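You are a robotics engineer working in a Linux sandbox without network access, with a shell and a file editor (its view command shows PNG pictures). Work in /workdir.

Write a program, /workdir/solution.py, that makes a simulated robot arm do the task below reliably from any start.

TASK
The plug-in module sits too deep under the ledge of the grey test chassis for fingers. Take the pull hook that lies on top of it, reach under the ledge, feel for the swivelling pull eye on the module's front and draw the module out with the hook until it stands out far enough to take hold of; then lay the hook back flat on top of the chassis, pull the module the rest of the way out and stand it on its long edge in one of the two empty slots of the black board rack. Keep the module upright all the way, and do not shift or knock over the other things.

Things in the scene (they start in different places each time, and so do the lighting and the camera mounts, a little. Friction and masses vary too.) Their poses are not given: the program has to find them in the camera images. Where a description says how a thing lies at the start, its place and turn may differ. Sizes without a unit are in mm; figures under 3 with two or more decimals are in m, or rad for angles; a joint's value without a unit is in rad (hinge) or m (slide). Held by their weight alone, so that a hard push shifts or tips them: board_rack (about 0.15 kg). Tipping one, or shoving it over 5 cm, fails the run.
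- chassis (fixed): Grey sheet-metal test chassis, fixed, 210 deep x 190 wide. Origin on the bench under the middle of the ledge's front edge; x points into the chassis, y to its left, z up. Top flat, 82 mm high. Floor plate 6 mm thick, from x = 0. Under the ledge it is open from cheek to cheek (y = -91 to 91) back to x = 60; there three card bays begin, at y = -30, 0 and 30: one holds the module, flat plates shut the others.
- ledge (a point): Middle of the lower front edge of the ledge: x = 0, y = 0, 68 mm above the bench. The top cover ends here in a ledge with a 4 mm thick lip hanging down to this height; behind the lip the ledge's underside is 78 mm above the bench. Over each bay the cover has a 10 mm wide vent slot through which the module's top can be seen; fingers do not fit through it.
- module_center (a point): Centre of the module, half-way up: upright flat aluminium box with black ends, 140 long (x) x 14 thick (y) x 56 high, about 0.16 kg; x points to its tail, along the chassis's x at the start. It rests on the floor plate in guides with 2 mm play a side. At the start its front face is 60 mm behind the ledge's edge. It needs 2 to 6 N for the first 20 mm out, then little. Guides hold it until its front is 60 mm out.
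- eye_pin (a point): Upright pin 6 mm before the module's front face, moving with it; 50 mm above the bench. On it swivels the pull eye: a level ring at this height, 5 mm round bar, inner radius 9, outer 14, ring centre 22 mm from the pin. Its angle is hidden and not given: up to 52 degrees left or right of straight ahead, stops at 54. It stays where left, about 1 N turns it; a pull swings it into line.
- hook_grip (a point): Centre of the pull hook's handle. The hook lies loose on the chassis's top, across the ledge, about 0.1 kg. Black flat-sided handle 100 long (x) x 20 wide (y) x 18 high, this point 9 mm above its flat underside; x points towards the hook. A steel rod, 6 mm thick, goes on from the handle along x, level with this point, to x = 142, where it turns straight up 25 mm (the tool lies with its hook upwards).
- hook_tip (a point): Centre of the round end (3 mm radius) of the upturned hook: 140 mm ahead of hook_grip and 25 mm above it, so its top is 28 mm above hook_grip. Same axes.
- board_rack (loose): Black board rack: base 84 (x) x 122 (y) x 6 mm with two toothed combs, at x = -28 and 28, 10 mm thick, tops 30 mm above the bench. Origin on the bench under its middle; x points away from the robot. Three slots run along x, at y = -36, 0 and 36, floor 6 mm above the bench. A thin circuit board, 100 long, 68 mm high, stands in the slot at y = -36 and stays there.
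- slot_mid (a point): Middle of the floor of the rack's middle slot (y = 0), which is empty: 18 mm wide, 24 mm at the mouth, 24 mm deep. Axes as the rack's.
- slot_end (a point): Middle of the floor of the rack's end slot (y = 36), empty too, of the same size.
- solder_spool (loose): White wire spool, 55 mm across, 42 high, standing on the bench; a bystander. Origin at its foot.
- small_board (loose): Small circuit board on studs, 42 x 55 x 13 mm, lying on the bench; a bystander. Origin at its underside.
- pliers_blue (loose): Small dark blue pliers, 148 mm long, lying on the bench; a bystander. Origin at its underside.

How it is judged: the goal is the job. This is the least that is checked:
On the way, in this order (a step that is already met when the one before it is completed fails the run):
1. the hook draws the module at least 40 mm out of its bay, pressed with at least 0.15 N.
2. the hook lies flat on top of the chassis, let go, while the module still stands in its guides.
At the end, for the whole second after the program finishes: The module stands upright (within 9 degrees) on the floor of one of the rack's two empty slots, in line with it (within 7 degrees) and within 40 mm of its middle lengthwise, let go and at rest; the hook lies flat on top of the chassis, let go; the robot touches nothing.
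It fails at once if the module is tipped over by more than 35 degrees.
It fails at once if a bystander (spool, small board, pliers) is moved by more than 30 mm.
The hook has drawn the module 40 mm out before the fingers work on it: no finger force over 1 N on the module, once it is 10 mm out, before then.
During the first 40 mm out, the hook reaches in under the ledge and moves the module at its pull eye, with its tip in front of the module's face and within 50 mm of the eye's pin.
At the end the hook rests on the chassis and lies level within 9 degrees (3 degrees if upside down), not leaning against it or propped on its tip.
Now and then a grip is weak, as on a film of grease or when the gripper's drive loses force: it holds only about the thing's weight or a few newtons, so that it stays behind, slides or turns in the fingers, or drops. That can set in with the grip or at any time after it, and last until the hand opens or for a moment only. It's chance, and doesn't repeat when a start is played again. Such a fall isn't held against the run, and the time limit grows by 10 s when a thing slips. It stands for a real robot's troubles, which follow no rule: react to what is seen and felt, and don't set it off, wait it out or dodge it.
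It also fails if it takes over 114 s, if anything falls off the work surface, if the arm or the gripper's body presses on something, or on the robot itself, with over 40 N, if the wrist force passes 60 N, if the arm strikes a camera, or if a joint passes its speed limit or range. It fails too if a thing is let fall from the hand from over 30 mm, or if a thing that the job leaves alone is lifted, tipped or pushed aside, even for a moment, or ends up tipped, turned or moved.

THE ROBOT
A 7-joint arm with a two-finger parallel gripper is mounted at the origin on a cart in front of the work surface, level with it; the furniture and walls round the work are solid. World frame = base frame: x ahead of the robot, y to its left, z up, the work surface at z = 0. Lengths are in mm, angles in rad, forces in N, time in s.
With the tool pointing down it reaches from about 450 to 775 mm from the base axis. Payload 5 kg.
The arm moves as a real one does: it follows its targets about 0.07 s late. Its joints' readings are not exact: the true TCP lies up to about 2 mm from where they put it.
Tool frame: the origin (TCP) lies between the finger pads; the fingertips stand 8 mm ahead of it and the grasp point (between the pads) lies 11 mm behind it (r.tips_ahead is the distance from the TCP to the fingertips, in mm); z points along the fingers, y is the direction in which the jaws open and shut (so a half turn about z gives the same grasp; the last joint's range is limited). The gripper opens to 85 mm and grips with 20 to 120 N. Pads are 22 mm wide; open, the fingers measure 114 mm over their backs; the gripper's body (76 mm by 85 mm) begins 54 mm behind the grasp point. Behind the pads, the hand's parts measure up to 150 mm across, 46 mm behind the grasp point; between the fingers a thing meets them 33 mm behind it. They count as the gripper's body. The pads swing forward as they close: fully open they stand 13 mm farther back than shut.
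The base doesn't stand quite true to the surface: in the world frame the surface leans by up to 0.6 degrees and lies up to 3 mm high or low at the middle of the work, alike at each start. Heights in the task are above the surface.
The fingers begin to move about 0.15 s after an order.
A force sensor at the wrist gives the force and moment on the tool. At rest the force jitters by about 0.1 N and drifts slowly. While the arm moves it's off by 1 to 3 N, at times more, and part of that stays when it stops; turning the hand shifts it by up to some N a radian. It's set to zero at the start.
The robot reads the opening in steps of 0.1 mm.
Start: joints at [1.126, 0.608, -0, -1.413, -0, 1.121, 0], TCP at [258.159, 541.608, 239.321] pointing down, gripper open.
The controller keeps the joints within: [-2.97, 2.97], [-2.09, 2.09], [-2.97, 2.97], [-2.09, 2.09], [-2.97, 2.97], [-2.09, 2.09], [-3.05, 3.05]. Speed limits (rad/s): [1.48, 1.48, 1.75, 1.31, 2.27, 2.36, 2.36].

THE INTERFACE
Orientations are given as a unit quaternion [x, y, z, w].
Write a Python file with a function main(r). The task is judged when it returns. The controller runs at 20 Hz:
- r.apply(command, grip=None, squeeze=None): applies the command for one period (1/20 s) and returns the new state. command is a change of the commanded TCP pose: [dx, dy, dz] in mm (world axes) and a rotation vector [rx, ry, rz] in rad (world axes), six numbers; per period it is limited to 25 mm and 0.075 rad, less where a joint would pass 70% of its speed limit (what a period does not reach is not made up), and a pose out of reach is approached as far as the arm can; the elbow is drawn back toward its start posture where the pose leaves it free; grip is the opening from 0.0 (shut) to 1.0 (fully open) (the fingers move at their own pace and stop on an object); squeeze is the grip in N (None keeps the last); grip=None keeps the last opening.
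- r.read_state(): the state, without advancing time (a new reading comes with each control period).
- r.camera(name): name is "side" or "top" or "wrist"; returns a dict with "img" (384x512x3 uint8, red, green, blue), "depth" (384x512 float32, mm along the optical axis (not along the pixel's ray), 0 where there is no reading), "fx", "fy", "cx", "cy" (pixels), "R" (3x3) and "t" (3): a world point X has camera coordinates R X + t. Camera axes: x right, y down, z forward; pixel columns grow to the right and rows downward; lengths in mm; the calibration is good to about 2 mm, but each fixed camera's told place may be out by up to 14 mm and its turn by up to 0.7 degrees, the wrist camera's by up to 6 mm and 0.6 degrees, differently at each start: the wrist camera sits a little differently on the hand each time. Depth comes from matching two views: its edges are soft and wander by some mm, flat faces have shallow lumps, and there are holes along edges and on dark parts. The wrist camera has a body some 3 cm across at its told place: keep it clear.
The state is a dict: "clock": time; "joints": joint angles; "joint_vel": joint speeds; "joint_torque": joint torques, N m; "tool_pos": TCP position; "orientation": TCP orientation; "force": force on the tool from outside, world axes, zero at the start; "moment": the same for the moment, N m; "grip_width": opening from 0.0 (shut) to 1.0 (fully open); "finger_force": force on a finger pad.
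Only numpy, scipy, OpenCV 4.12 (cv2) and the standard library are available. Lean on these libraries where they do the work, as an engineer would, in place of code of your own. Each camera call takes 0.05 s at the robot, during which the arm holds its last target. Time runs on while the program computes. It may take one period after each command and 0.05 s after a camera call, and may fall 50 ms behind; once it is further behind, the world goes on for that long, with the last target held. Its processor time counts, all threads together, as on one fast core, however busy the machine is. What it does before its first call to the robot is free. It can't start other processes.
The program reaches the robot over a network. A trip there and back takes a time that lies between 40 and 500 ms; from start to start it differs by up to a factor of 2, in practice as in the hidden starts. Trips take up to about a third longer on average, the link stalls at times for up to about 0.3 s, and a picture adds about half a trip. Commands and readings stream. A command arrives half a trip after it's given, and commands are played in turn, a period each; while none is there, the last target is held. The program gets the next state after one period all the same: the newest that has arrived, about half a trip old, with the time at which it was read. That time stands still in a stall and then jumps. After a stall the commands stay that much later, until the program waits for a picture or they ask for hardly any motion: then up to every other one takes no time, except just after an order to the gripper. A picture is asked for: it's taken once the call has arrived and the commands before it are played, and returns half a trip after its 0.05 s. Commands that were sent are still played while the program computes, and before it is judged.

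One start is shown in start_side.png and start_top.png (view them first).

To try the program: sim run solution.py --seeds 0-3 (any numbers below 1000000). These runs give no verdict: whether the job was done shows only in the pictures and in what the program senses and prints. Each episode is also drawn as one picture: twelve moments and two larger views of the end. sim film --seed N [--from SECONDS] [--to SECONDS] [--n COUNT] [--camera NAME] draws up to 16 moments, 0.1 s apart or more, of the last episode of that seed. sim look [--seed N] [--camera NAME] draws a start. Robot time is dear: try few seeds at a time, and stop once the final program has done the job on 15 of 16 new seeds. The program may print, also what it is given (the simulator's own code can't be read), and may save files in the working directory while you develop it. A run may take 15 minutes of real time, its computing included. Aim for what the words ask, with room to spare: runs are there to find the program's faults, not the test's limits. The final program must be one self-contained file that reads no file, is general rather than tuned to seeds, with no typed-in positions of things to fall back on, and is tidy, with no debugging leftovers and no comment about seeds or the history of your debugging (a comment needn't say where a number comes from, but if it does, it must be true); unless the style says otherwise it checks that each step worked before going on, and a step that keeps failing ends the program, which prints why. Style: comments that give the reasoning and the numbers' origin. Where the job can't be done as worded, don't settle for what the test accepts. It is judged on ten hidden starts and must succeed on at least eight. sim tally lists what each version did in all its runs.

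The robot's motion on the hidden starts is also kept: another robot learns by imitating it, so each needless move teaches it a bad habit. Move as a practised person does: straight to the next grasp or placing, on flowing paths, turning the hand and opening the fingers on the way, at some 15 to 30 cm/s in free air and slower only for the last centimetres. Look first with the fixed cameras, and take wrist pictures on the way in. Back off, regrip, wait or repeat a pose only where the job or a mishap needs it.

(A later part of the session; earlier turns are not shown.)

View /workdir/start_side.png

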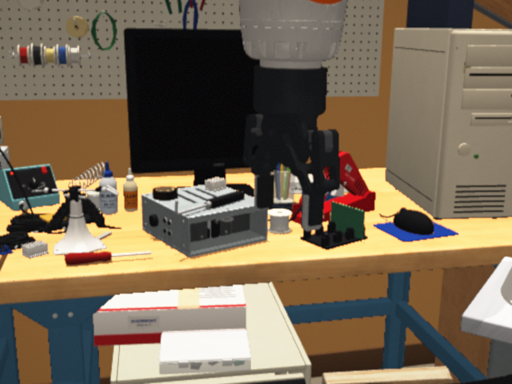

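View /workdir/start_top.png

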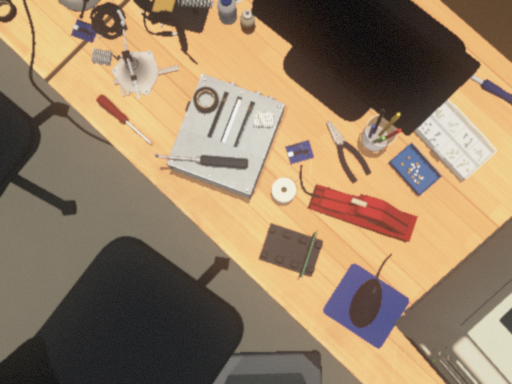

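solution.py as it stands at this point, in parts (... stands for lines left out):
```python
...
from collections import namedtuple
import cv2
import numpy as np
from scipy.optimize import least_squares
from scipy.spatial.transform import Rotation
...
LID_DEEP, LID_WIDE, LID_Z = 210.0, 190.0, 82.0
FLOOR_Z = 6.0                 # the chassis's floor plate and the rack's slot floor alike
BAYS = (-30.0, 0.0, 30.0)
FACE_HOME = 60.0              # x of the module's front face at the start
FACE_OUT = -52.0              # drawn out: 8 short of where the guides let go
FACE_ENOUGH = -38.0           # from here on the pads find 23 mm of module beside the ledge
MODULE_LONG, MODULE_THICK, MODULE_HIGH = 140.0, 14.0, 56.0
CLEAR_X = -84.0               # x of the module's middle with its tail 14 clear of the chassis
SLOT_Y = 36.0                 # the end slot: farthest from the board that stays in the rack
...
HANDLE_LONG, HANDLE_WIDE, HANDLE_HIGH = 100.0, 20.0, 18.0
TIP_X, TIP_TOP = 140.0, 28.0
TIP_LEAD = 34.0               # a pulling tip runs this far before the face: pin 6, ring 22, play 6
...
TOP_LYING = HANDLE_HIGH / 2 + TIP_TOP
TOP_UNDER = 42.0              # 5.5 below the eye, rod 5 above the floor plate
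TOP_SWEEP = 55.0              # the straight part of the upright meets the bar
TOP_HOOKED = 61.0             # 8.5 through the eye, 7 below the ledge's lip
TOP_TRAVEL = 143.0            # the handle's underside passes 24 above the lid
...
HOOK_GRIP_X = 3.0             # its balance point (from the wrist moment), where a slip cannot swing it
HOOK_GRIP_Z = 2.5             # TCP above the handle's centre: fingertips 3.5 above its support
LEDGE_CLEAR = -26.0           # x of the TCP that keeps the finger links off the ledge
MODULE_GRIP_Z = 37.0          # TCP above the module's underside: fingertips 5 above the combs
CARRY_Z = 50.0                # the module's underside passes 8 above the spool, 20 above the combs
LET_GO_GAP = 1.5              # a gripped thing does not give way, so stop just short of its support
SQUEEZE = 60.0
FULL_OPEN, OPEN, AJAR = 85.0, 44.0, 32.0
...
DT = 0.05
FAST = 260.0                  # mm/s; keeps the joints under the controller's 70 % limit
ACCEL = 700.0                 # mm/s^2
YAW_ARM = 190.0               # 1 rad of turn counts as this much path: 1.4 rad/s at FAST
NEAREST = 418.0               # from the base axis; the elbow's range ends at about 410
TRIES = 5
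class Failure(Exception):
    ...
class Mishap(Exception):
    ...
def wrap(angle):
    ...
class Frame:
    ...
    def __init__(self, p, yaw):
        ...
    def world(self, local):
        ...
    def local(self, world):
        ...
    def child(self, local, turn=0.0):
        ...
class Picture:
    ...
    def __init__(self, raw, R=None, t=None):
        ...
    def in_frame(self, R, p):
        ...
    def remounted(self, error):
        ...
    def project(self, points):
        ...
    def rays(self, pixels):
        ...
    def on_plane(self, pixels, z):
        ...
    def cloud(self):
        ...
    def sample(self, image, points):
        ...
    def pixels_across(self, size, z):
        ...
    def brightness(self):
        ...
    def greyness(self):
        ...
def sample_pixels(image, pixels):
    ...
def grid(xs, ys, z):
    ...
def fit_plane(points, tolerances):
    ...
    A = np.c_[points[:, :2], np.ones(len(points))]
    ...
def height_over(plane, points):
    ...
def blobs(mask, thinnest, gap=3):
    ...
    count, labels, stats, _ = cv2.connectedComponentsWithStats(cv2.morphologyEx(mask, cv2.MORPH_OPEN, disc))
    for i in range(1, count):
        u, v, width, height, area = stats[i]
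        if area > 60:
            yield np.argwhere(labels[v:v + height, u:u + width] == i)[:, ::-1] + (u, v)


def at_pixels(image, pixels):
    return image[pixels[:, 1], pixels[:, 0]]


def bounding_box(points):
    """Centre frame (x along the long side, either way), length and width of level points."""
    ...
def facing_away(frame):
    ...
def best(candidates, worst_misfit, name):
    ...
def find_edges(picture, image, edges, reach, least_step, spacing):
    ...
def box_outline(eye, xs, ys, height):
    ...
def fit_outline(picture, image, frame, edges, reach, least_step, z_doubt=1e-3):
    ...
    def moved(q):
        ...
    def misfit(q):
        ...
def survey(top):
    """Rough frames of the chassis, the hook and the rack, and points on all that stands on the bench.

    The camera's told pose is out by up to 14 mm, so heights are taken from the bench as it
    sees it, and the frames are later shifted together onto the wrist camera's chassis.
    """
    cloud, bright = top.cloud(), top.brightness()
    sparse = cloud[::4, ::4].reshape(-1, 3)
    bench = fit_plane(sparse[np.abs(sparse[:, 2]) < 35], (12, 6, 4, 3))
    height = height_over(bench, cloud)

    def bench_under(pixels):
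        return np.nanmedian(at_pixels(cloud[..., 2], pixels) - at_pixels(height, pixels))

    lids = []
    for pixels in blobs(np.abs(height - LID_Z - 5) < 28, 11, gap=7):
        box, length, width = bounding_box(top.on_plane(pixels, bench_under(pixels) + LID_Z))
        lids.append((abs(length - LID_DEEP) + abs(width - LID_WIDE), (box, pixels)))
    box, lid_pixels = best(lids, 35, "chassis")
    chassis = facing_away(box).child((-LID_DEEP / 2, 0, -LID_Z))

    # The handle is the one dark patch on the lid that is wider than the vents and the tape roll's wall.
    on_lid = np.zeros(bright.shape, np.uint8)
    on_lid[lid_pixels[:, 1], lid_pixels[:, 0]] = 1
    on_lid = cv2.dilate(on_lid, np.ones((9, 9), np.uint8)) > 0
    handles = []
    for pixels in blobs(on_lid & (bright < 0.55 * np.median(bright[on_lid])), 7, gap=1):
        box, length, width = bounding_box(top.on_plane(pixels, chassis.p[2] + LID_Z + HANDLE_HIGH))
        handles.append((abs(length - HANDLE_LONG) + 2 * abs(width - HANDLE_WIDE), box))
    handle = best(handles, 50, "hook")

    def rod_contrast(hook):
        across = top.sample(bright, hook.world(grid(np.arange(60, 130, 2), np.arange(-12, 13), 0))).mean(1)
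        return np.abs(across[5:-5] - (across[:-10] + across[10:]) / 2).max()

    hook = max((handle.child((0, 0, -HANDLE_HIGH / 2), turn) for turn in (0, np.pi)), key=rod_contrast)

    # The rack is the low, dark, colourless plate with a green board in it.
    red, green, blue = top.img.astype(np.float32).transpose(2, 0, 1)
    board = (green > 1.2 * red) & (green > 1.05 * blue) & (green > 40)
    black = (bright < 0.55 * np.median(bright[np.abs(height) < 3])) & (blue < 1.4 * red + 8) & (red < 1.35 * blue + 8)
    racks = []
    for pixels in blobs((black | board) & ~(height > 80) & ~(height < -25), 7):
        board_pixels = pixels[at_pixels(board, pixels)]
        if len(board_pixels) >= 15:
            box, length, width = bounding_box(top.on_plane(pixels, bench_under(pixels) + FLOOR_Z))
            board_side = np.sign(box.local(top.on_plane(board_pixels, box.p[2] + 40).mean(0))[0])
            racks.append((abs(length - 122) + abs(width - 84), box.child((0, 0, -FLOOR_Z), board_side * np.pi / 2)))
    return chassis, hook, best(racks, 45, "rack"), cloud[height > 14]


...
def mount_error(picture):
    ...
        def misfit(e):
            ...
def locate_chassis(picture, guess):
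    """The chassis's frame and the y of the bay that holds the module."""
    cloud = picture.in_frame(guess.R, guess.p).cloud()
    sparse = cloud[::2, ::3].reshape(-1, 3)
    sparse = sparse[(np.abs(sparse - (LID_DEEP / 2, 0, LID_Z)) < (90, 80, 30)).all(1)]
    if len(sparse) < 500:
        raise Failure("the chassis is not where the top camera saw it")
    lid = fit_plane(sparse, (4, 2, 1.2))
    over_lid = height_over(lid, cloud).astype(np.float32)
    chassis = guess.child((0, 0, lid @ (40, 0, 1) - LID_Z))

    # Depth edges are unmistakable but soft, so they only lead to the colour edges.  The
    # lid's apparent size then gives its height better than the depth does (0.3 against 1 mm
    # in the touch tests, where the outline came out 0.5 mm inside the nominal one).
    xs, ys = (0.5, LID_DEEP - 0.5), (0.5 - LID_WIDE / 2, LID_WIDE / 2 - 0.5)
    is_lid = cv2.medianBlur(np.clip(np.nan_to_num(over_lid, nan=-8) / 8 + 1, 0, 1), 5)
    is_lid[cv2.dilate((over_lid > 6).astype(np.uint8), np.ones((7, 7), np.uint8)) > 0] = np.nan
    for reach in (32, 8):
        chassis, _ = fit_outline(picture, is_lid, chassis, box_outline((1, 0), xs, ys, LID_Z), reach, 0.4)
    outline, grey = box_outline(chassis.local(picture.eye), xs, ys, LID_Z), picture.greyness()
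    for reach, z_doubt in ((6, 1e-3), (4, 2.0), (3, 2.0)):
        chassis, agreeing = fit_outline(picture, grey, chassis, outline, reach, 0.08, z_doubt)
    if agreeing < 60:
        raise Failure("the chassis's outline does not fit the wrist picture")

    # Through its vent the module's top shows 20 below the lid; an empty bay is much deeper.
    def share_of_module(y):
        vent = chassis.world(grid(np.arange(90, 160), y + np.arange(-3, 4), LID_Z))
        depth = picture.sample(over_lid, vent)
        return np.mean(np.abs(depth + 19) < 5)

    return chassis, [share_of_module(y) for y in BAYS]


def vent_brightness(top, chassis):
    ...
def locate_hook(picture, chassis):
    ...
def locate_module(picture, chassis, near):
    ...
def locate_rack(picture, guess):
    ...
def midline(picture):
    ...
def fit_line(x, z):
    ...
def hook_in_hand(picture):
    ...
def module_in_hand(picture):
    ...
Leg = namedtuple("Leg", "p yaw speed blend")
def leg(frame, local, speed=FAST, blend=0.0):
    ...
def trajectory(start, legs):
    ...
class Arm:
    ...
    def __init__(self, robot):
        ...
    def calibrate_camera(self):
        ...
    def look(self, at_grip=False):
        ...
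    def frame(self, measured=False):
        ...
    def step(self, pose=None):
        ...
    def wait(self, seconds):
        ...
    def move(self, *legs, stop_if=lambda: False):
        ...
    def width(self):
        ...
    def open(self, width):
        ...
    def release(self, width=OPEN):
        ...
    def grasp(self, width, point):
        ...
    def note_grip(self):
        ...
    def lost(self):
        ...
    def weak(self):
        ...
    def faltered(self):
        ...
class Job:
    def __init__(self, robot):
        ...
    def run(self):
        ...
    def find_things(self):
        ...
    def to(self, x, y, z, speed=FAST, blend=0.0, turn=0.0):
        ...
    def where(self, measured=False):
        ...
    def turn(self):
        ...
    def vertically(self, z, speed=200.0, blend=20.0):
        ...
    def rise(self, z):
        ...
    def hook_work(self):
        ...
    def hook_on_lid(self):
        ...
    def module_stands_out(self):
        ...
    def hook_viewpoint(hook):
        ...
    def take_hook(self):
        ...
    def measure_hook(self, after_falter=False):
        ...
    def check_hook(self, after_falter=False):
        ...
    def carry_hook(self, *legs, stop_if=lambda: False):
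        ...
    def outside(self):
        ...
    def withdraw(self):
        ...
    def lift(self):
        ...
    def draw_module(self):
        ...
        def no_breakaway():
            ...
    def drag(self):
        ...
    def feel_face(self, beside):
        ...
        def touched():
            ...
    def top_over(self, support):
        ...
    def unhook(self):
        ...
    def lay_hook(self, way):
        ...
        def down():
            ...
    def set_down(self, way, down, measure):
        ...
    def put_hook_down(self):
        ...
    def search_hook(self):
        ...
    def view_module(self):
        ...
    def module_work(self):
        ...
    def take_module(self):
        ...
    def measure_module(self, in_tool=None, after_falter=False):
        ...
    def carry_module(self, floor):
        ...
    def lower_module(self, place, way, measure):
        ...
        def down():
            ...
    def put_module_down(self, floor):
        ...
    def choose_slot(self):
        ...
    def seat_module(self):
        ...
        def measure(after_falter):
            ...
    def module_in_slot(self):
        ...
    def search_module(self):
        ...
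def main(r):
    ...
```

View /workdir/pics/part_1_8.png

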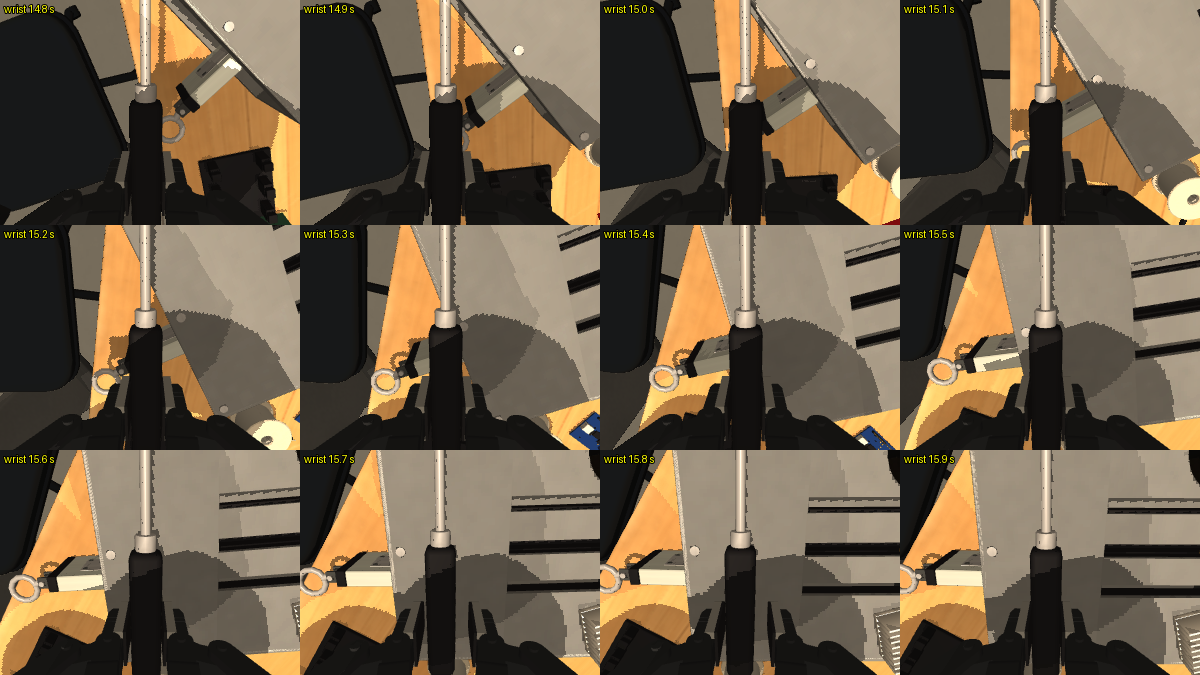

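```bash
cd /workdir && python3 - <<'E'
s=open('solution.py').read()
s=s.replace('''"""The chassis's frame and the y of the bay that holds the module."""''','''"""The chassis's frame and, for each bay, the share of its vent in which the module shows."""''')
open('solution.py','w').write(s)
import ast,re,collections
t=ast.parse(s)
names=[n.name for n in ast.walk(t) if isinstance(n,(ast.FunctionDef,ast.ClassDef))]+[x.id for n in t.body if isinstance(n,ast.Assign) for x in ast.walk(n.targets[0]) if isinstance(x,ast.Name)]
print([n for n in names if len(re.findall(r'\b'+n+r'\b',s))<2], max(map(len,s.splitlines())))
E
grep -n -i "seed\|debug\|todo" solution.py; sim run solution.py --seeds 100-103
```

```text
['main'] 121
seed 100: ran (2.24 s)
  peaks (forces smoothed over 0.04 s; joint_speed as a share of its limit): {'wrist_N': 0.04, 'joint_speed': 0.0}
  printed:
    stopped: cannot find the rack
seed 101: ran (25.34 s)
  peaks (forces smoothed over 0.04 s; joint_speed as a share of its limit): {'wrist_N': 6.63, 'joint_speed': 0.52}
  printed:
    done: the module stands in the rack and the hook lies on the chassis
seed 102: ran (25.72 s)
  peaks (forces smoothed over 0.04 s; joint_speed as a share of its limit): {'wrist_N': 6.59, 'joint_speed': 0.51}
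  printed:
    done: the module stands in the rack and the hook lies on the chassis
seed 103: ran (25.82 s)
  peaks (forces smoothed over 0.04 s; joint_speed as a share of its limit): {'wrist_N': 5.92, 'joint_speed': 0.51}
  printed:
    done: the module stands in the rack and the hook lies on the chassis
seed 101 drawn, picture: /workdir/pics/film_54_101.png
seed 102 drawn, picture: /workdir/pics/film_54_102.png
seed 103 drawn, picture: /workdir/pics/film_54_103.png
4 run
```

```bash
cd /workdir && ls; ls data | wc -l; ls data | sed 's/_.*//' | sort | uniq -c; cat > cap_top.py <<'E'
import pickle
def main(r):
    t=r.camera("top"); key=round(-(t['R'].T@t['t'])[2]*100)
    pickle.dump(t,open('data/top_%d.pkl'%key,'wb')); print(key)
E
sim run cap_top.py --seeds 100
```

```text
a.png
b.png
base.py
c.png
data
e1.py
e2.py
faults.py
ft.sh
grab.py
lg.py
lib.py
mot.py
nom.py
per.py
pics
pv.py
rec.py
run.py
run_bigdroop.py
run_droop.py
run_hookblip.py
run_hookdrop.py
run_hookweak.py
run_miss.py
run_modweak.py
run_pullweak.py
run_unhook.py
solution.py
start_side.png
start_top.png
t1.py
t10.py
t2.py
t3.py
t4.py
t5.py
t6.py
t7.py
t8.py
t9.py
v.py
v2.py
v3.py
v4.py
21
      6 e1
      6 g
      9 r
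seed 100: ran (1.77 s)
  peaks (forces smoothed over 0.04 s; joint_speed as a share of its limit): {'wrist_N': 0.04, 'joint_speed': 0.0}
  printed:
    141247
1 run
```

```bash
cd /workdir && cat > t11.py <<'E'
import pickle,sys,numpy as np,cv2
import solution as S
t=pickle.load(open('data/top_%s.pkl'%sys.argv[1],'rb')); top=S.Picture(t)
ob=S.best
def b(c,w,n):
    print(n,[round(x[0],1) for x in c]); return ob(c,w,n)
S.best=b
masks=[]; obl=S.blobs
def bl(m,*a,**k): masks.append(m); return obl(m,*a,**k)
S.blobs=bl
try: S.survey(top)
except S.Failure as e: print(e)
im=t['img'][...,::-1]; m=np.repeat(masks[-1][...,None],3,2).astype(np.uint8)*255
cv2.imwrite('a.png',cv2.resize(np.hstack([im,m]),None,fx=1.9,fy=1.9))
E
python3 t11.py 141247
```

View /workdir/a.png

```text
chassis [315.4, 248.3, 340.2, 338.2, 3.5, 299.9, 294.7, 317.7]
hook [25.2]
rack []
cannot find the rack
```

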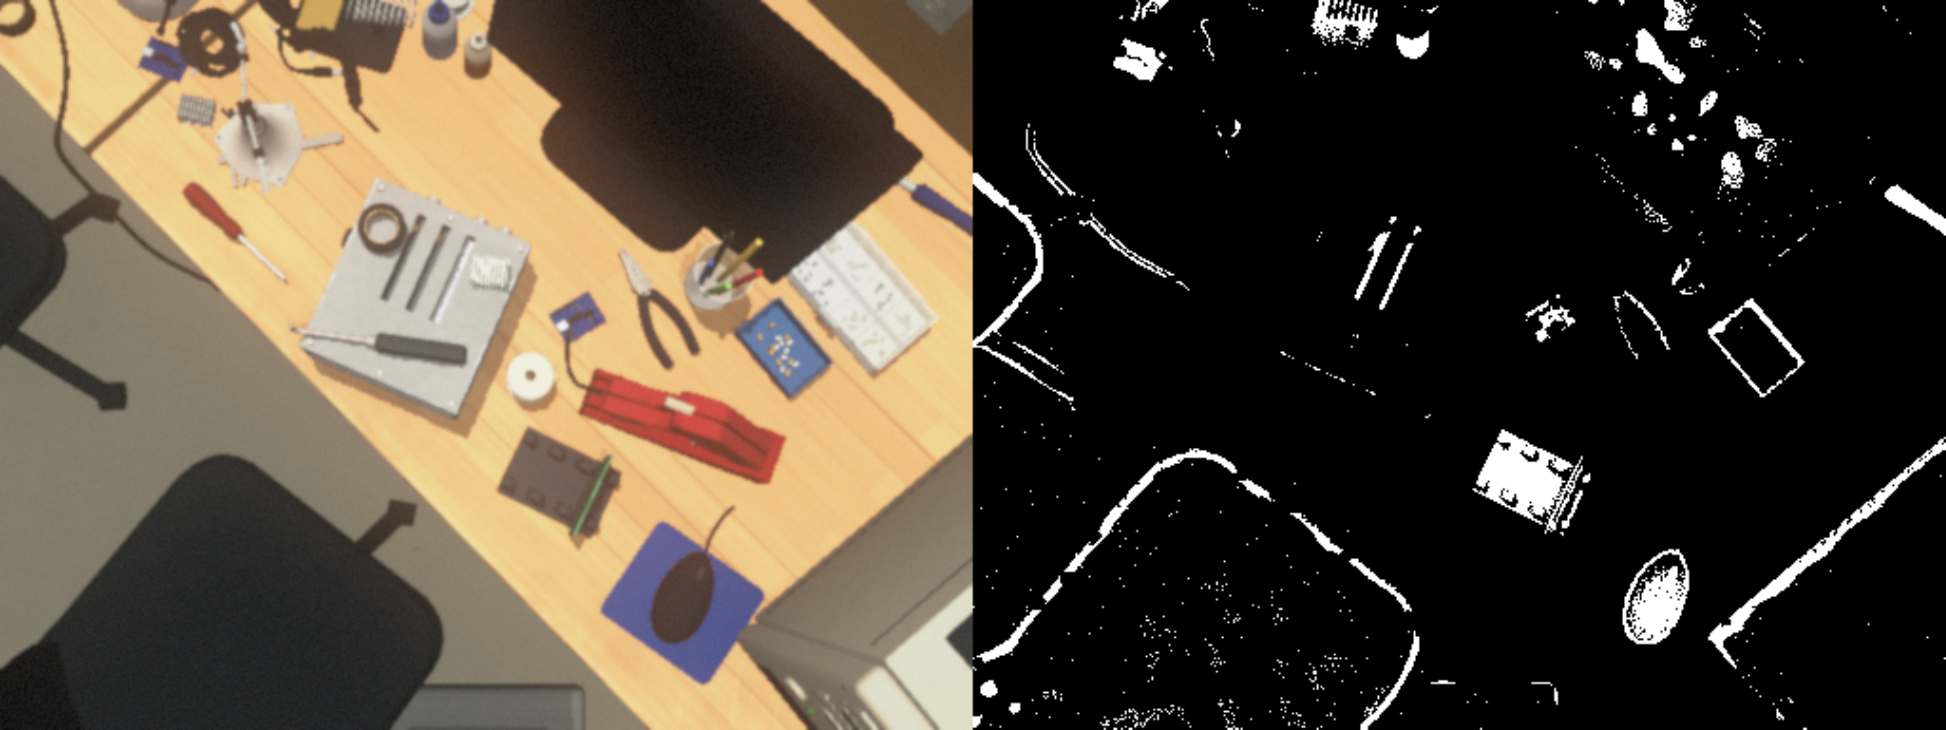

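```bash
cd /workdir && cat > cap_top.py <<'E'
import pickle
def main(r):
    s=r.read_state(); t=r.camera("top"); key=round(-(t['R'].T@t['t'])[2]*100)
    pickle.dump(t,open('data/top_%d.pkl'%key,'wb')); pickle.dump((s,r.camera("wrist")),open('data/w0_%d.pkl'%key,'wb')); print(key)
E
sim run cap_top.py --seeds 200-223 | grep -E "^    [0-9]" | tr -d '\n'
cat > t12.py <<'E'
import pickle,sys,glob,numpy as np,cv2
import solution as S
tops={f[9:-4]:pickle.load(open(f,'rb')) for f in sorted(glob.glob('data/top_*'))}
for f in sorted(glob.glob('data/r_*')): tops[f[7:-4]]=pickle.load(open(f,'rb'))['pics'][0][2]
ob=S.best; out=[]
def b(c,w,n):
    out.append('%s %s'%(n,sorted(round(float(x[0])) for x in c)[:2])); return ob(c,w,n)
S.best=b; ims=[]
for k,t in tops.items():
    out.clear(); top=S.Picture(t); im=cv2.resize(t['img'][...,::-1],None,fx=2,fy=2)
    try:
        c,h,r,st=S.survey(top)
        def poly(F,P): cv2.polylines(im,[(top.project(F.world(P))*2+.5).round().astype(np.int32)],True,(255,0,255),1)
        poly(r,[(-42,-61,6),(42,-61,6),(42,61,6),(0,75,6),(-42,61,6)]); poly(h,[(-50,-10,9),(50,-10,9),(140,0,0),(50,10,9),(-50,10,9)])
        poly(c,[(0,-95,82),(210,-95,82),(210,95,82),(0,95,82)])
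        out.append('rack %s %.0f hook %s %.0f vents %s'%(c.local(r.p).round()[:2],np.degrees(S.wrap(r.yaw-c.yaw)),c.local(h.p).round()[:2],np.degrees(S.wrap(h.yaw-c.yaw)),S.vent_brightness(top,c).round(2)))
    except S.Failure as e: out.append(str(e))
    print(k,*out); im=cv2.resize(im[140:620,260:760],None,fx=.6,fy=.6,interpolation=cv2.INTER_AREA); cv2.putText(im,k,(2,12),0,.45,(255,255,255)); ims.append(im)
ims+=[ims[0]*0]*(-len(ims)%7)
cv2.imwrite('a.png',np.vstack([np.hstack(ims[i:i+7]) for i in range(0,len(ims),7)]))
E
echo; python3 t12.py
```

View /workdir/a.png

```text
    141392    142713    141784    141200    140220    140214    141943    142180    142514    139067    141519    141885    142394    141131    140552    140228    143243    142172    143383    141795    142206    143004    140500    143534
139067 chassis [4, 303] hook [5] rack [6] rack [ -58. -185.] -4 hook [ 34. -32.] 90 vents [0.54 1.   0.39]
140214 chassis [5, 295] hook [4] rack [5] rack [ -91. -214.] -0 hook [ 47. -16.] 84 vents [0.63 1.   0.46]
140220 chassis [6, 297] hook [4] rack [3] rack [ -39. -271.] -5 hook [ 45. -43.] 92 vents [0.64 1.   0.52]
140228 chassis [2, 292] hook [8, 71] rack [5] rack [-163. -185.] -36 hook [ 49. -23.] 72 vents [0.69 0.7  1.  ]
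140500 chassis [3, 270] hook [] cannot find the hook
140552 chassis [8, 291] hook [11] rack [7] rack [-131. -146.] -38 hook [ 50. -27.] 99 vents [0.52 1.   0.62]
141131 chassis [1, 299] hook [8] rack [3] rack [-123. -206.] -25 hook [ 51. -16.] 105 vents [0.54 0.56 1.  ]
141200 chassis [8, 290] hook [5] rack [4] rack [-112. -204.] -19 hook [ 50. -24.] 76 vents [0.5  0.43 1.  ]
141247 chassis [4, 248] hook [25] rack [] cannot find the rack
141392 chassis [3, 286] hook [3] rack [3] rack [ -73. -224.] -20 hook [ 45. -19.] 82 vents [1.   0.69 0.61]
141519 chassis [2, 281] hook [3] rack [3] rack [-118. -241.] -10 hook [ 55. -48.] 88 vents [0.66 0.57 1.  ]
141784 chassis [5, 264] hook [6] rack [2] rack [ -99. -193.] -22 hook [ 51. -24.] 95 vents [1.   0.47 0.45]
141795 chassis [4, 285] hook [58] cannot find the hook
141885 chassis [2, 257] hook [6] rack [3] rack [ -91. -152.] -13 hook [ 53. -49.] 90 vents [0.74 1.   0.69]
141943 chassis [2, 228] hook [6] rack [] cannot find the rack
142172 chassis [3, 296] hook [3] rack [4] rack [ -96. -218.] -19 hook [ 35. -46.] 77 vents [1.   0.36 0.32]
142180 chassis [4, 300] hook [9] rack [2] rack [-105. -212.] -8 hook [ 44. -37.] 87 vents [0.63 1.   0.65]
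142206 chassis [4, 291] hook [47] rack [] cannot find the rack
142394 chassis [5, 282] hook [6] rack [] cannot find the rack
142514 chassis [2, 287] hook [5] rack [3] rack [ -60. -222.] -11 hook [ 36. -28.] 103 vents [0.61 0.55 1.  ]
142713 chassis [2, 198] hook [2] rack [3] rack [-115. -213.] -18 hook [ 40. -35.] 75 vents [0.79 1.   0.75]
143004 chassis [1, 262] hook [13] rack [4] rack [-105. -186.] -23 hook [ 43. -27.] 100 vents [0.59 0.52 1.  ]
143243 chassis [3, 293] hook [4] rack [4] rack [-101. -207.] -32 hook [ 44. -14.] 82 vents [0.54 1.   0.52]
143383 chassis [6, 293] hook [7] rack [5] rack [-172. -211.] -33 hook [ 37. -49.] 100 vents [0.6  0.59 1.  ]
143534 chassis [3, 279] hook [5] rack [3] rack [ -97. -204.] -4 hook [ 43. -49.] 73 vents [0.69 1.   0.59]
138746 chassis [6, 279] hook [3] rack [2] rack [ -70. -226.] -13 hook [ 38. -25.] 103 vents [0.56 1.   0.43]
139324 chassis [7, 296] hook [2] rack [2] rack [ -96. -229.] -16 hook [ 54. -43.] 92 vents [0.6  0.54 1.  ]
139440 chassis [8, 294] hook [4] rack [5] rack [ -93. -187.] -27 hook [ 38. -22.] 89 vents [0.47 1.   0.42]
140527 chassis [2, 283] hook [0] rack [5] rack [ -35. -231.] -13 hook [ 39. -36.] 77 vents [1.   0.43 0.39]
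141963 chassis [7, 267] hook [3] rack [4] rack [ -95. -179.] -34 hook [ 47. -26.] 77 vents [1.   0.38 0.33]
141989 chassis [4, 284] hook [5] rack [2] rack [-115. -247.] -5 hook [ 48. -49.] 81 vents [1.   0.4  0.33]
142530 chassis [4, 306] hook [9] rack [3] rack [-114. -249.] -18 hook [ 48. -38.] 103 vents [0.59 0.46 1.  ]
142634 chassis [6, 290] hook [4] rack [3] rack [ -57. -244.] -15 hook [ 51. -35.] 76 vents [1.   0.52 0.46]
143213 chassis [3, 290] hook [2, 75] rack [4] rack [ -71. -230.] -0 hook [ 42. -46.] 89 vents [1.   0.68 0.58]
```

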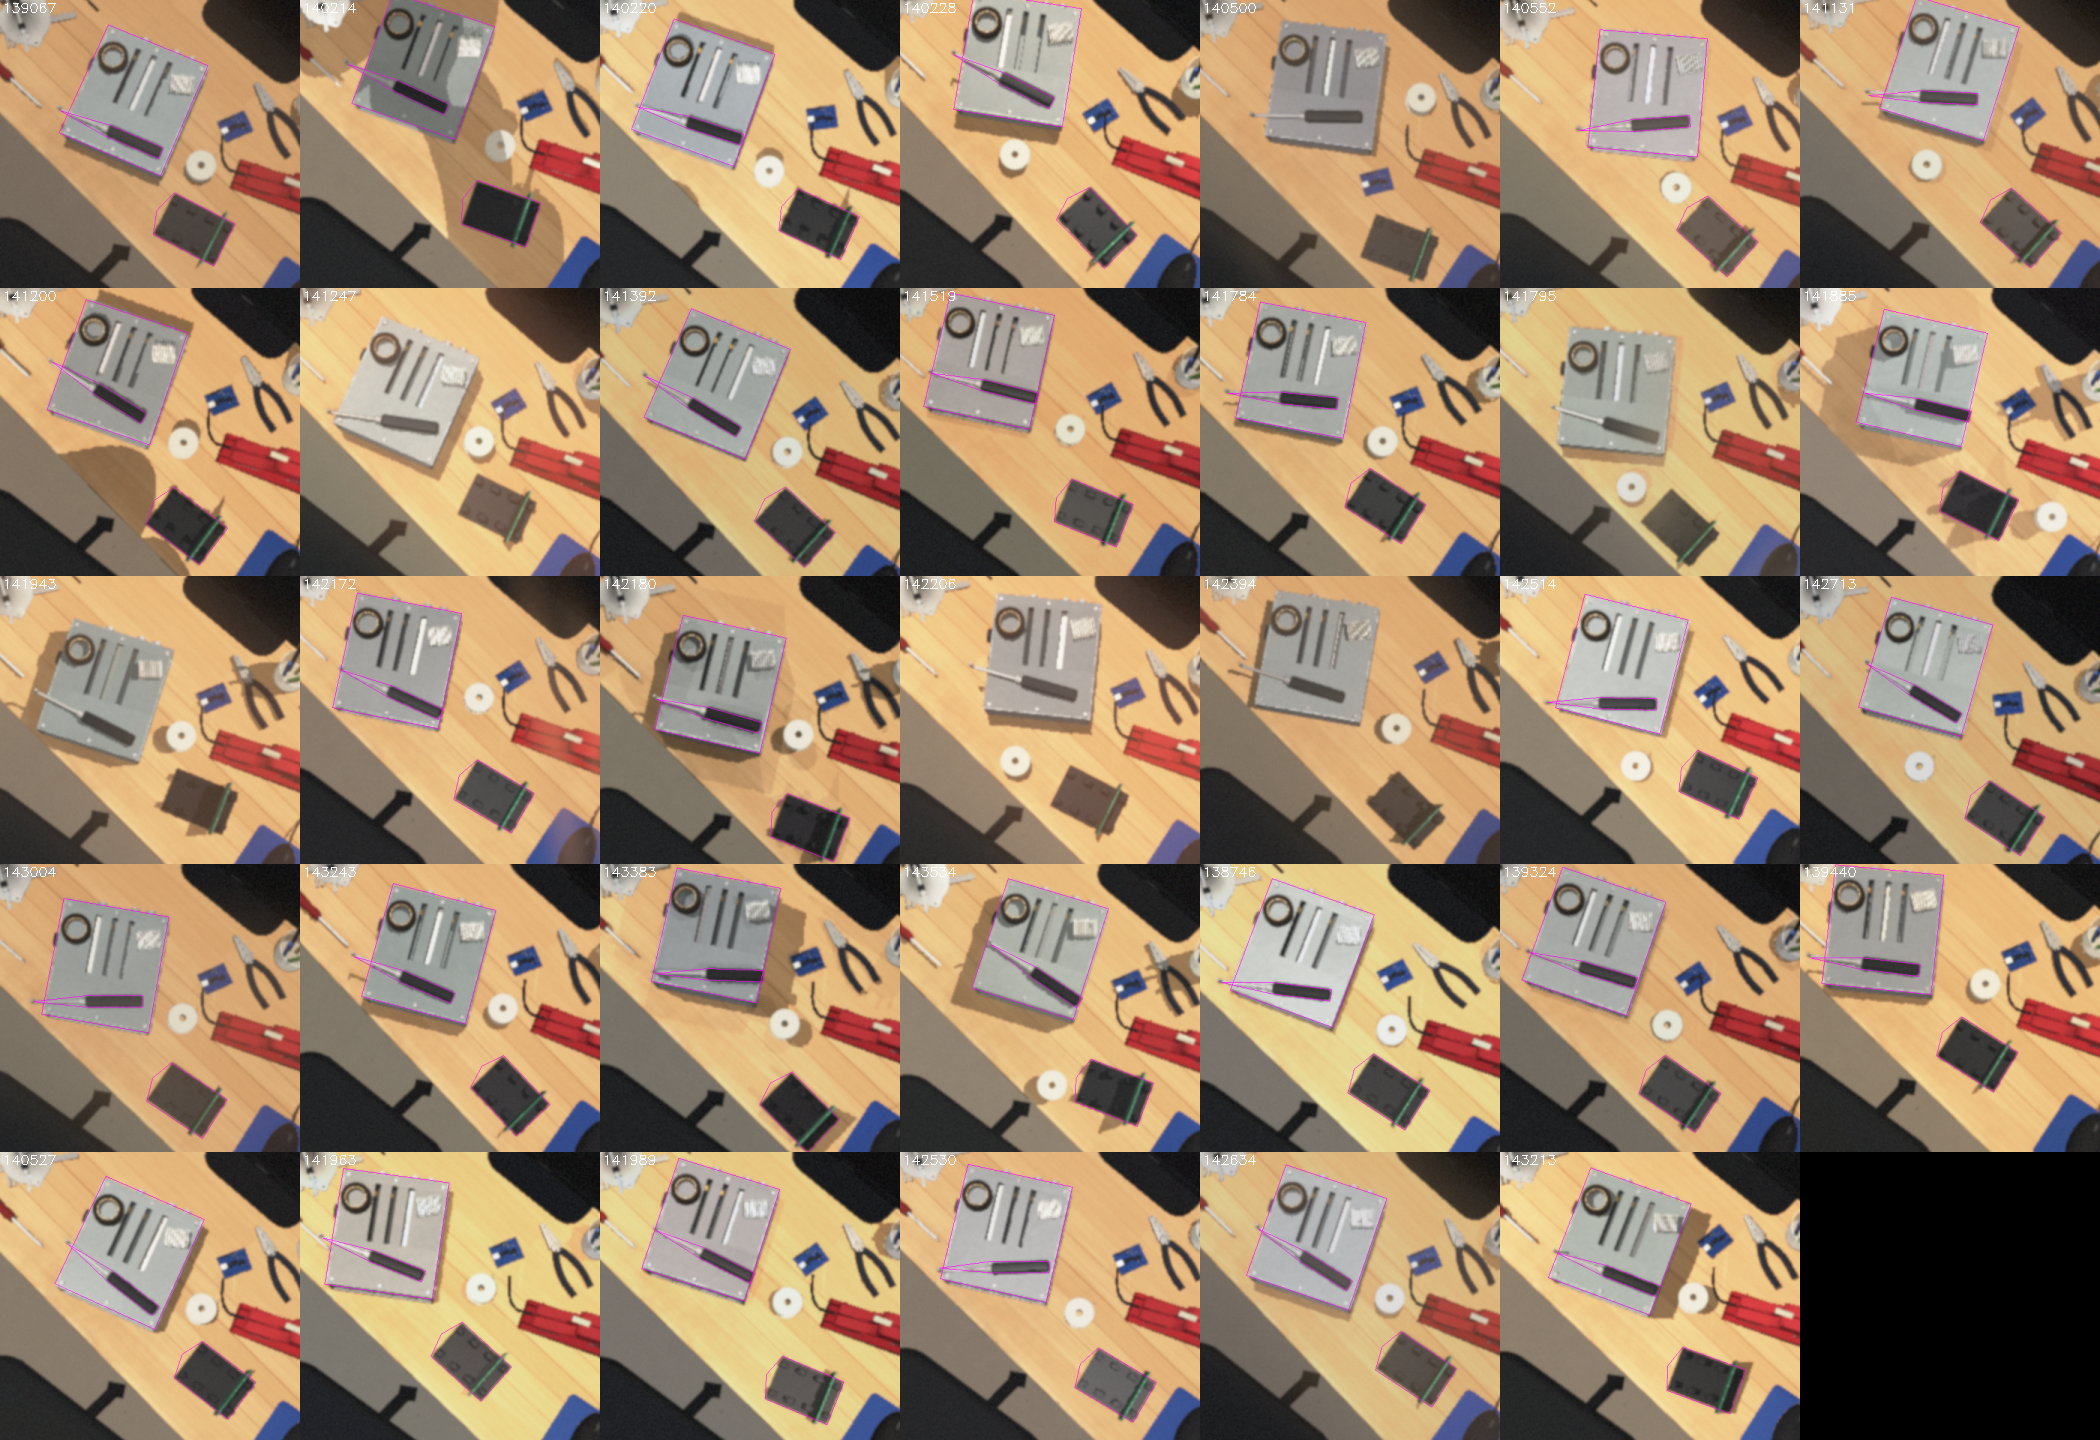

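```bash
cd /workdir && python3 - <<'E'
s=open('solution.py').read()
a=s.index("    handles = []\n"); b=s.index('    handle = best(handles')
s=s[:a]+'''    handles = []
    for dark in darker_than(bright, np.median(bright[on_lid])):
        for pixels in blobs(on_lid & dark, 7, gap=1):
            box, length, width = bounding_box(top.on_plane(pixels, chassis.p[2] + LID_Z + HANDLE_HIGH))
            handles.append((abs(length - HANDLE_LONG) + 2 * abs(width - HANDLE_WIDE), box))
'''+s[b:]
a=s.index("    # The rack is the low, dark"); b=s.index('    return chassis, hook, best(racks')
s=s[:a]+'''    # The rack is the low, dark plate with a green board in it.
    red, green, blue = top.img.astype(np.float32).transpose(2, 0, 1)
    greenness = green - np.maximum(red, blue)
    board, low = greenness > 3, ~(height > 80) & ~(height < -25)
    racks = []
    for dark in darker_than(bright, np.median(bright[np.abs(height) < 3])):
        for pixels in blobs((dark | board) & low, 7, gap=5):
            if at_pixels(board, pixels).sum() >= 15:
                box, length, width = bounding_box(top.on_plane(pixels, bench_under(pixels) + FLOOR_Z))
                greenest = pixels[np.argsort(at_pixels(greenness, pixels))[-15:]]
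                side = np.sign(np.median(box.local(top.on_plane(greenest, box.p[2] + 40))[:, 0]))
                racks.append((abs(length - 122) + abs(width - 84), box.child((0, 0, -FLOOR_Z), side * np.pi / 2)))
'''+s[b:]
s=s.replace('''def at_pixels(image''','''def darker_than(bright, background):
    """Masks for a range of thresholds: glare can lift black to over half the background's brightness."""
    return (bright < share * background for share in (0.35, 0.45, 0.55, 0.65, 0.75))


def at_pixels(image''')
open('solution.py','w').write(s)
E
python3 t12.py; python3 - <<'E'
import sys; sys.path.insert(0,'/workdir')
import pickle,time,glob,numpy as np,cv2,solution as S
from scipy.spatial.transform import Rotation
cv2.setNumThreads(1)
np.set_printoptions(precision=2,suppress=True)
t=pickle.load(open('/workdir/data/top_141247.pkl','rb')); t0=time.process_time(); S.survey(S.Picture(t)); print(time.process_time()-t0)
for f in sorted(glob.glob('/workdir/data/w0_*')):
    s,w=pickle.load(open(f,'rb')); p=S.Picture(w).in_frame(Rotation.from_quat(s['orientation']).as_matrix(),s['tool_pos'])
    of=S.find_edges; n=[]
    def fe(*a): r=of(*a); n.append(len(r[0])); return r
    S.find_edges=fe
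    try: e=S.mount_error(p); print(f[-10:-4],e[:3],np.degrees(e[3:]),n)
    except S.Failure as x: print(f,x,n)
    S.find_edges=of
E
```

View /workdir/a.png

```text
139067 chassis [4, 303] hook [5, 6] rack [5, 5] rack [ -57. -185.] -5 hook [ 34. -32.] 90 vents [0.54 1.   0.39]
140214 chassis [5, 295] hook [2, 4] rack [3, 3] rack [ -92. -214.] -0 hook [ 47. -16.] 84 vents [0.63 1.   0.46]
140220 chassis [6, 297] hook [4, 6] rack [3, 8] rack [ -38. -272.] -7 hook [ 45. -43.] 92 vents [0.64 1.   0.52]
140228 chassis [2, 292] hook [8, 10] rack [9, 11] rack [-162. -186.] -38 hook [ 49. -23.] 72 vents [0.69 0.7  1.  ]
140500 chassis [3, 270] hook [4, 6] rack [2, 5] rack [-160. -171.] -14 hook [ 46. -24.] 98 vents [0.5  1.   0.48]
140552 chassis [8, 291] hook [4, 5] rack [10, 11] rack [-135. -146.] -31 hook [ 50. -26.] 99 vents [0.52 1.   0.62]
141131 chassis [1, 299] hook [6, 8] rack [9, 11] rack [-123. -206.] -26 hook [ 51. -16.] 104 vents [0.54 0.56 1.  ]
141200 chassis [8, 290] hook [4, 5] rack [7, 7] rack [-111. -203.] -19 hook [ 49. -24.] 77 vents [0.5  0.43 1.  ]
141247 chassis [4, 248] hook [7, 10] rack [4, 10] rack [ -18. -234.] -3 hook [ 49. -31.] 106 vents [1.   0.64 0.6 ]
141392 chassis [3, 286] hook [3, 3] rack [9, 9] rack [ -73. -224.] -20 hook [ 45. -19.] 82 vents [1.   0.69 0.61]
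141519 chassis [2, 281] hook [3, 5] rack [6, 7] rack [319. 303.] 17 hook [ 55. -48.] 88 vents [0.66 0.57 1.  ]
141784 chassis [5, 264] hook [4, 5] rack [5, 5] rack [ -98. -193.] -23 hook [ 51. -24.] 95 vents [1.   0.47 0.45]
141795 chassis [4, 285] hook [6, 31] rack [10, 11] rack [-128. -140.] -38 hook [ 34. -33.] 79 vents [0.55 1.   0.46]
141885 chassis [2, 257] hook [6, 7] rack [4, 5] rack [ -92. -152.] -13 hook [ 53. -49.] 90 vents [0.74 1.   0.69]
141943 chassis [2, 228] hook [6, 7] rack [4, 5] rack [ -32. -223.] -5 hook [ 38. -27.] 81 vents [0.66 1.   0.6 ]
142172 chassis [3, 296] hook [0, 3] rack [5, 7] rack [ -96. -218.] -19 hook [ 35. -47.] 77 vents [1.   0.36 0.32]
142180 chassis [4, 300] hook [7, 8] rack [4, 6] rack [345. 341.] -160 hook [ 44. -37.] 88 vents [0.63 1.   0.65]
142206 chassis [4, 291] hook [9, 12] rack [3, 8] rack [-139. -114.] -21 hook [ 46. -19.] 80 vents [1.   0.5  0.48]
142394 chassis [5, 282] hook [2, 5] rack [9, 12] rack [-136. -207.] -35 hook [ 42. -13.] 83 vents [1.   0.6  0.57]
142514 chassis [2, 287] hook [3, 4] rack [6, 8] rack [ -60. -222.] -11 hook [ 36. -28.] 104 vents [0.61 0.55 1.  ]
142713 chassis [2, 198] hook [2, 3] rack [9, 9] rack [-113. -213.] -19 hook [ 40. -35.] 75 vents [0.79 1.   0.75]
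143004 chassis [1, 262] hook [4, 7] rack [6, 8] rack [-103. -187.] -24 hook [ 43. -27.] 100 vents [0.59 0.52 1.  ]
143243 chassis [3, 293] hook [4, 6] rack [7, 9] rack [-102. -207.] -30 hook [ 44. -14.] 82 vents [0.54 1.   0.52]
143383 chassis [6, 293] hook [6, 7] rack [8, 9] rack [-172. -211.] -32 hook [ 37. -48.] 100 vents [0.6  0.59 1.  ]
143534 chassis [3, 279] hook [5, 6] rack [4, 4] rack [ -97. -203.] -4 hook [ 43. -49.] 73 vents [0.69 1.   0.59]
138746 chassis [6, 279] hook [3, 4] rack [6, 7] rack [ -69. -226.] -13 hook [ 38. -25.] 103 vents [0.56 1.   0.43]
139324 chassis [7, 296] hook [2, 5] rack [7, 8] rack [ -97. -229.] -15 hook [ 54. -43.] 92 vents [0.6  0.54 1.  ]
139440 chassis [8, 294] hook [4, 4] rack [4, 5] rack [ -93. -186.] -26 hook [ 38. -22.] 89 vents [0.47 1.   0.42]
140527 chassis [2, 283] hook [0, 4] rack [6, 7] rack [ -35. -231.] -13 hook [ 39. -36.] 77 vents [1.   0.43 0.39]
141963 chassis [7, 267] hook [3, 4] rack [4, 6] rack [336. 276.] 17 hook [ 47. -26.] 77 vents [1.   0.38 0.33]
141989 chassis [4, 284] hook [2, 4] rack [8, 9] rack [-114. -246.] -6 hook [ 48. -49.] 81 vents [1.   0.4  0.33]
142530 chassis [4, 306] hook [4, 4] rack [8, 10] rack [-112. -249.] -18 hook [ 48. -39.] 105 vents [0.59 0.46 1.  ]
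142634 chassis [6, 290] hook [4, 4] rack [8, 9] rack [ -55. -245.] -15 hook [ 51. -35.] 77 vents [1.   0.52 0.46]
143213 chassis [3, 290] hook [2, 3] rack [5, 7] rack [ -70. -230.] -1 hook [ 42. -46.] 89 vents [1.   0.68 0.58]
0.036866324000000006
139067 [ 0.46 -1.04  1.73] [ 0.09 -0.06 -0.08] [146, 146]
140214 [2.45 4.22 2.5 ] [-0.1   0.09  0.23] [146, 146]
140220 [ 0.68  0.36 -2.84] [-0.21 -0.1  -0.25] [146, 146]
140228 [-1.15  2.72 -2.4 ] [-0.38 -0.14 -0.17] [146, 146]
140500 [-3.45 -3.58  0.76] [-0.03  0.38  0.25] [146, 146]
140552 [-1.62  2.94 -1.32] [-0.28  0.2   0.27] [146, 146]
141131 [-2.17 -1.87  0.09] [ 0.13 -0.17  0.37] [146, 146]
141200 [-1.84 -0.35 -6.54] [ 0.15 -0.1   0.05] [146, 146]
141392 [ 0.69  1.91 -2.35] [-0.04 -0.13 -0.46] [146, 146]
141519 [-4.15 -4.01 -2.23] [ 0.23 -0.09 -0.34] [146, 146]
141784 [ 2.31 -3.53 -3.92] [-0.05  0.16  0.03] [146, 146]
141795 [-2.12  0.7   1.49] [-0.2  -0.1   0.15] [146, 146]
141885 [-0.19  2.92 -0.33] [-0.25 -0.03  0.43] [146, 146]
141943 [ 0.18  3.17 -2.15] [-0.14  0.09 -0.44] [146, 146]
142172 [-2.97 -0.05 -2.9 ] [-0.37 -0.08 -0.13] [146, 146]
142180 [2.12 4.57 0.62] [ 0.03 -0.22  0.27] [146, 146]
142206 [ 3.22  1.32 -2.07] [ 0.13 -0.08  0.18] [146, 146]
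142394 [ 2.5  -4.25 -1.25] [-0.58 -0.02 -0.17] [146, 146]
142514 [-3.63  1.15  3.03] [0.02 0.01 0.42] [146, 146]
142713 [ 0.59  0.21 -2.97] [-0.05  0.17  0.54] [146, 146]
143004 [0.79 3.53 0.26] [-0.36  0.16 -0.09] [146, 146]
143243 [-4.39  4.1  -3.56] [-0.09 -0.24 -0.04] [146, 146]
143383 [-3.25  1.48 -2.74] [-0.17  0.16  0.25] [146, 146]
143534 [-2.16 -2.16 -4.24] [-0.11 -0.24 -0.23] [146, 146]
```

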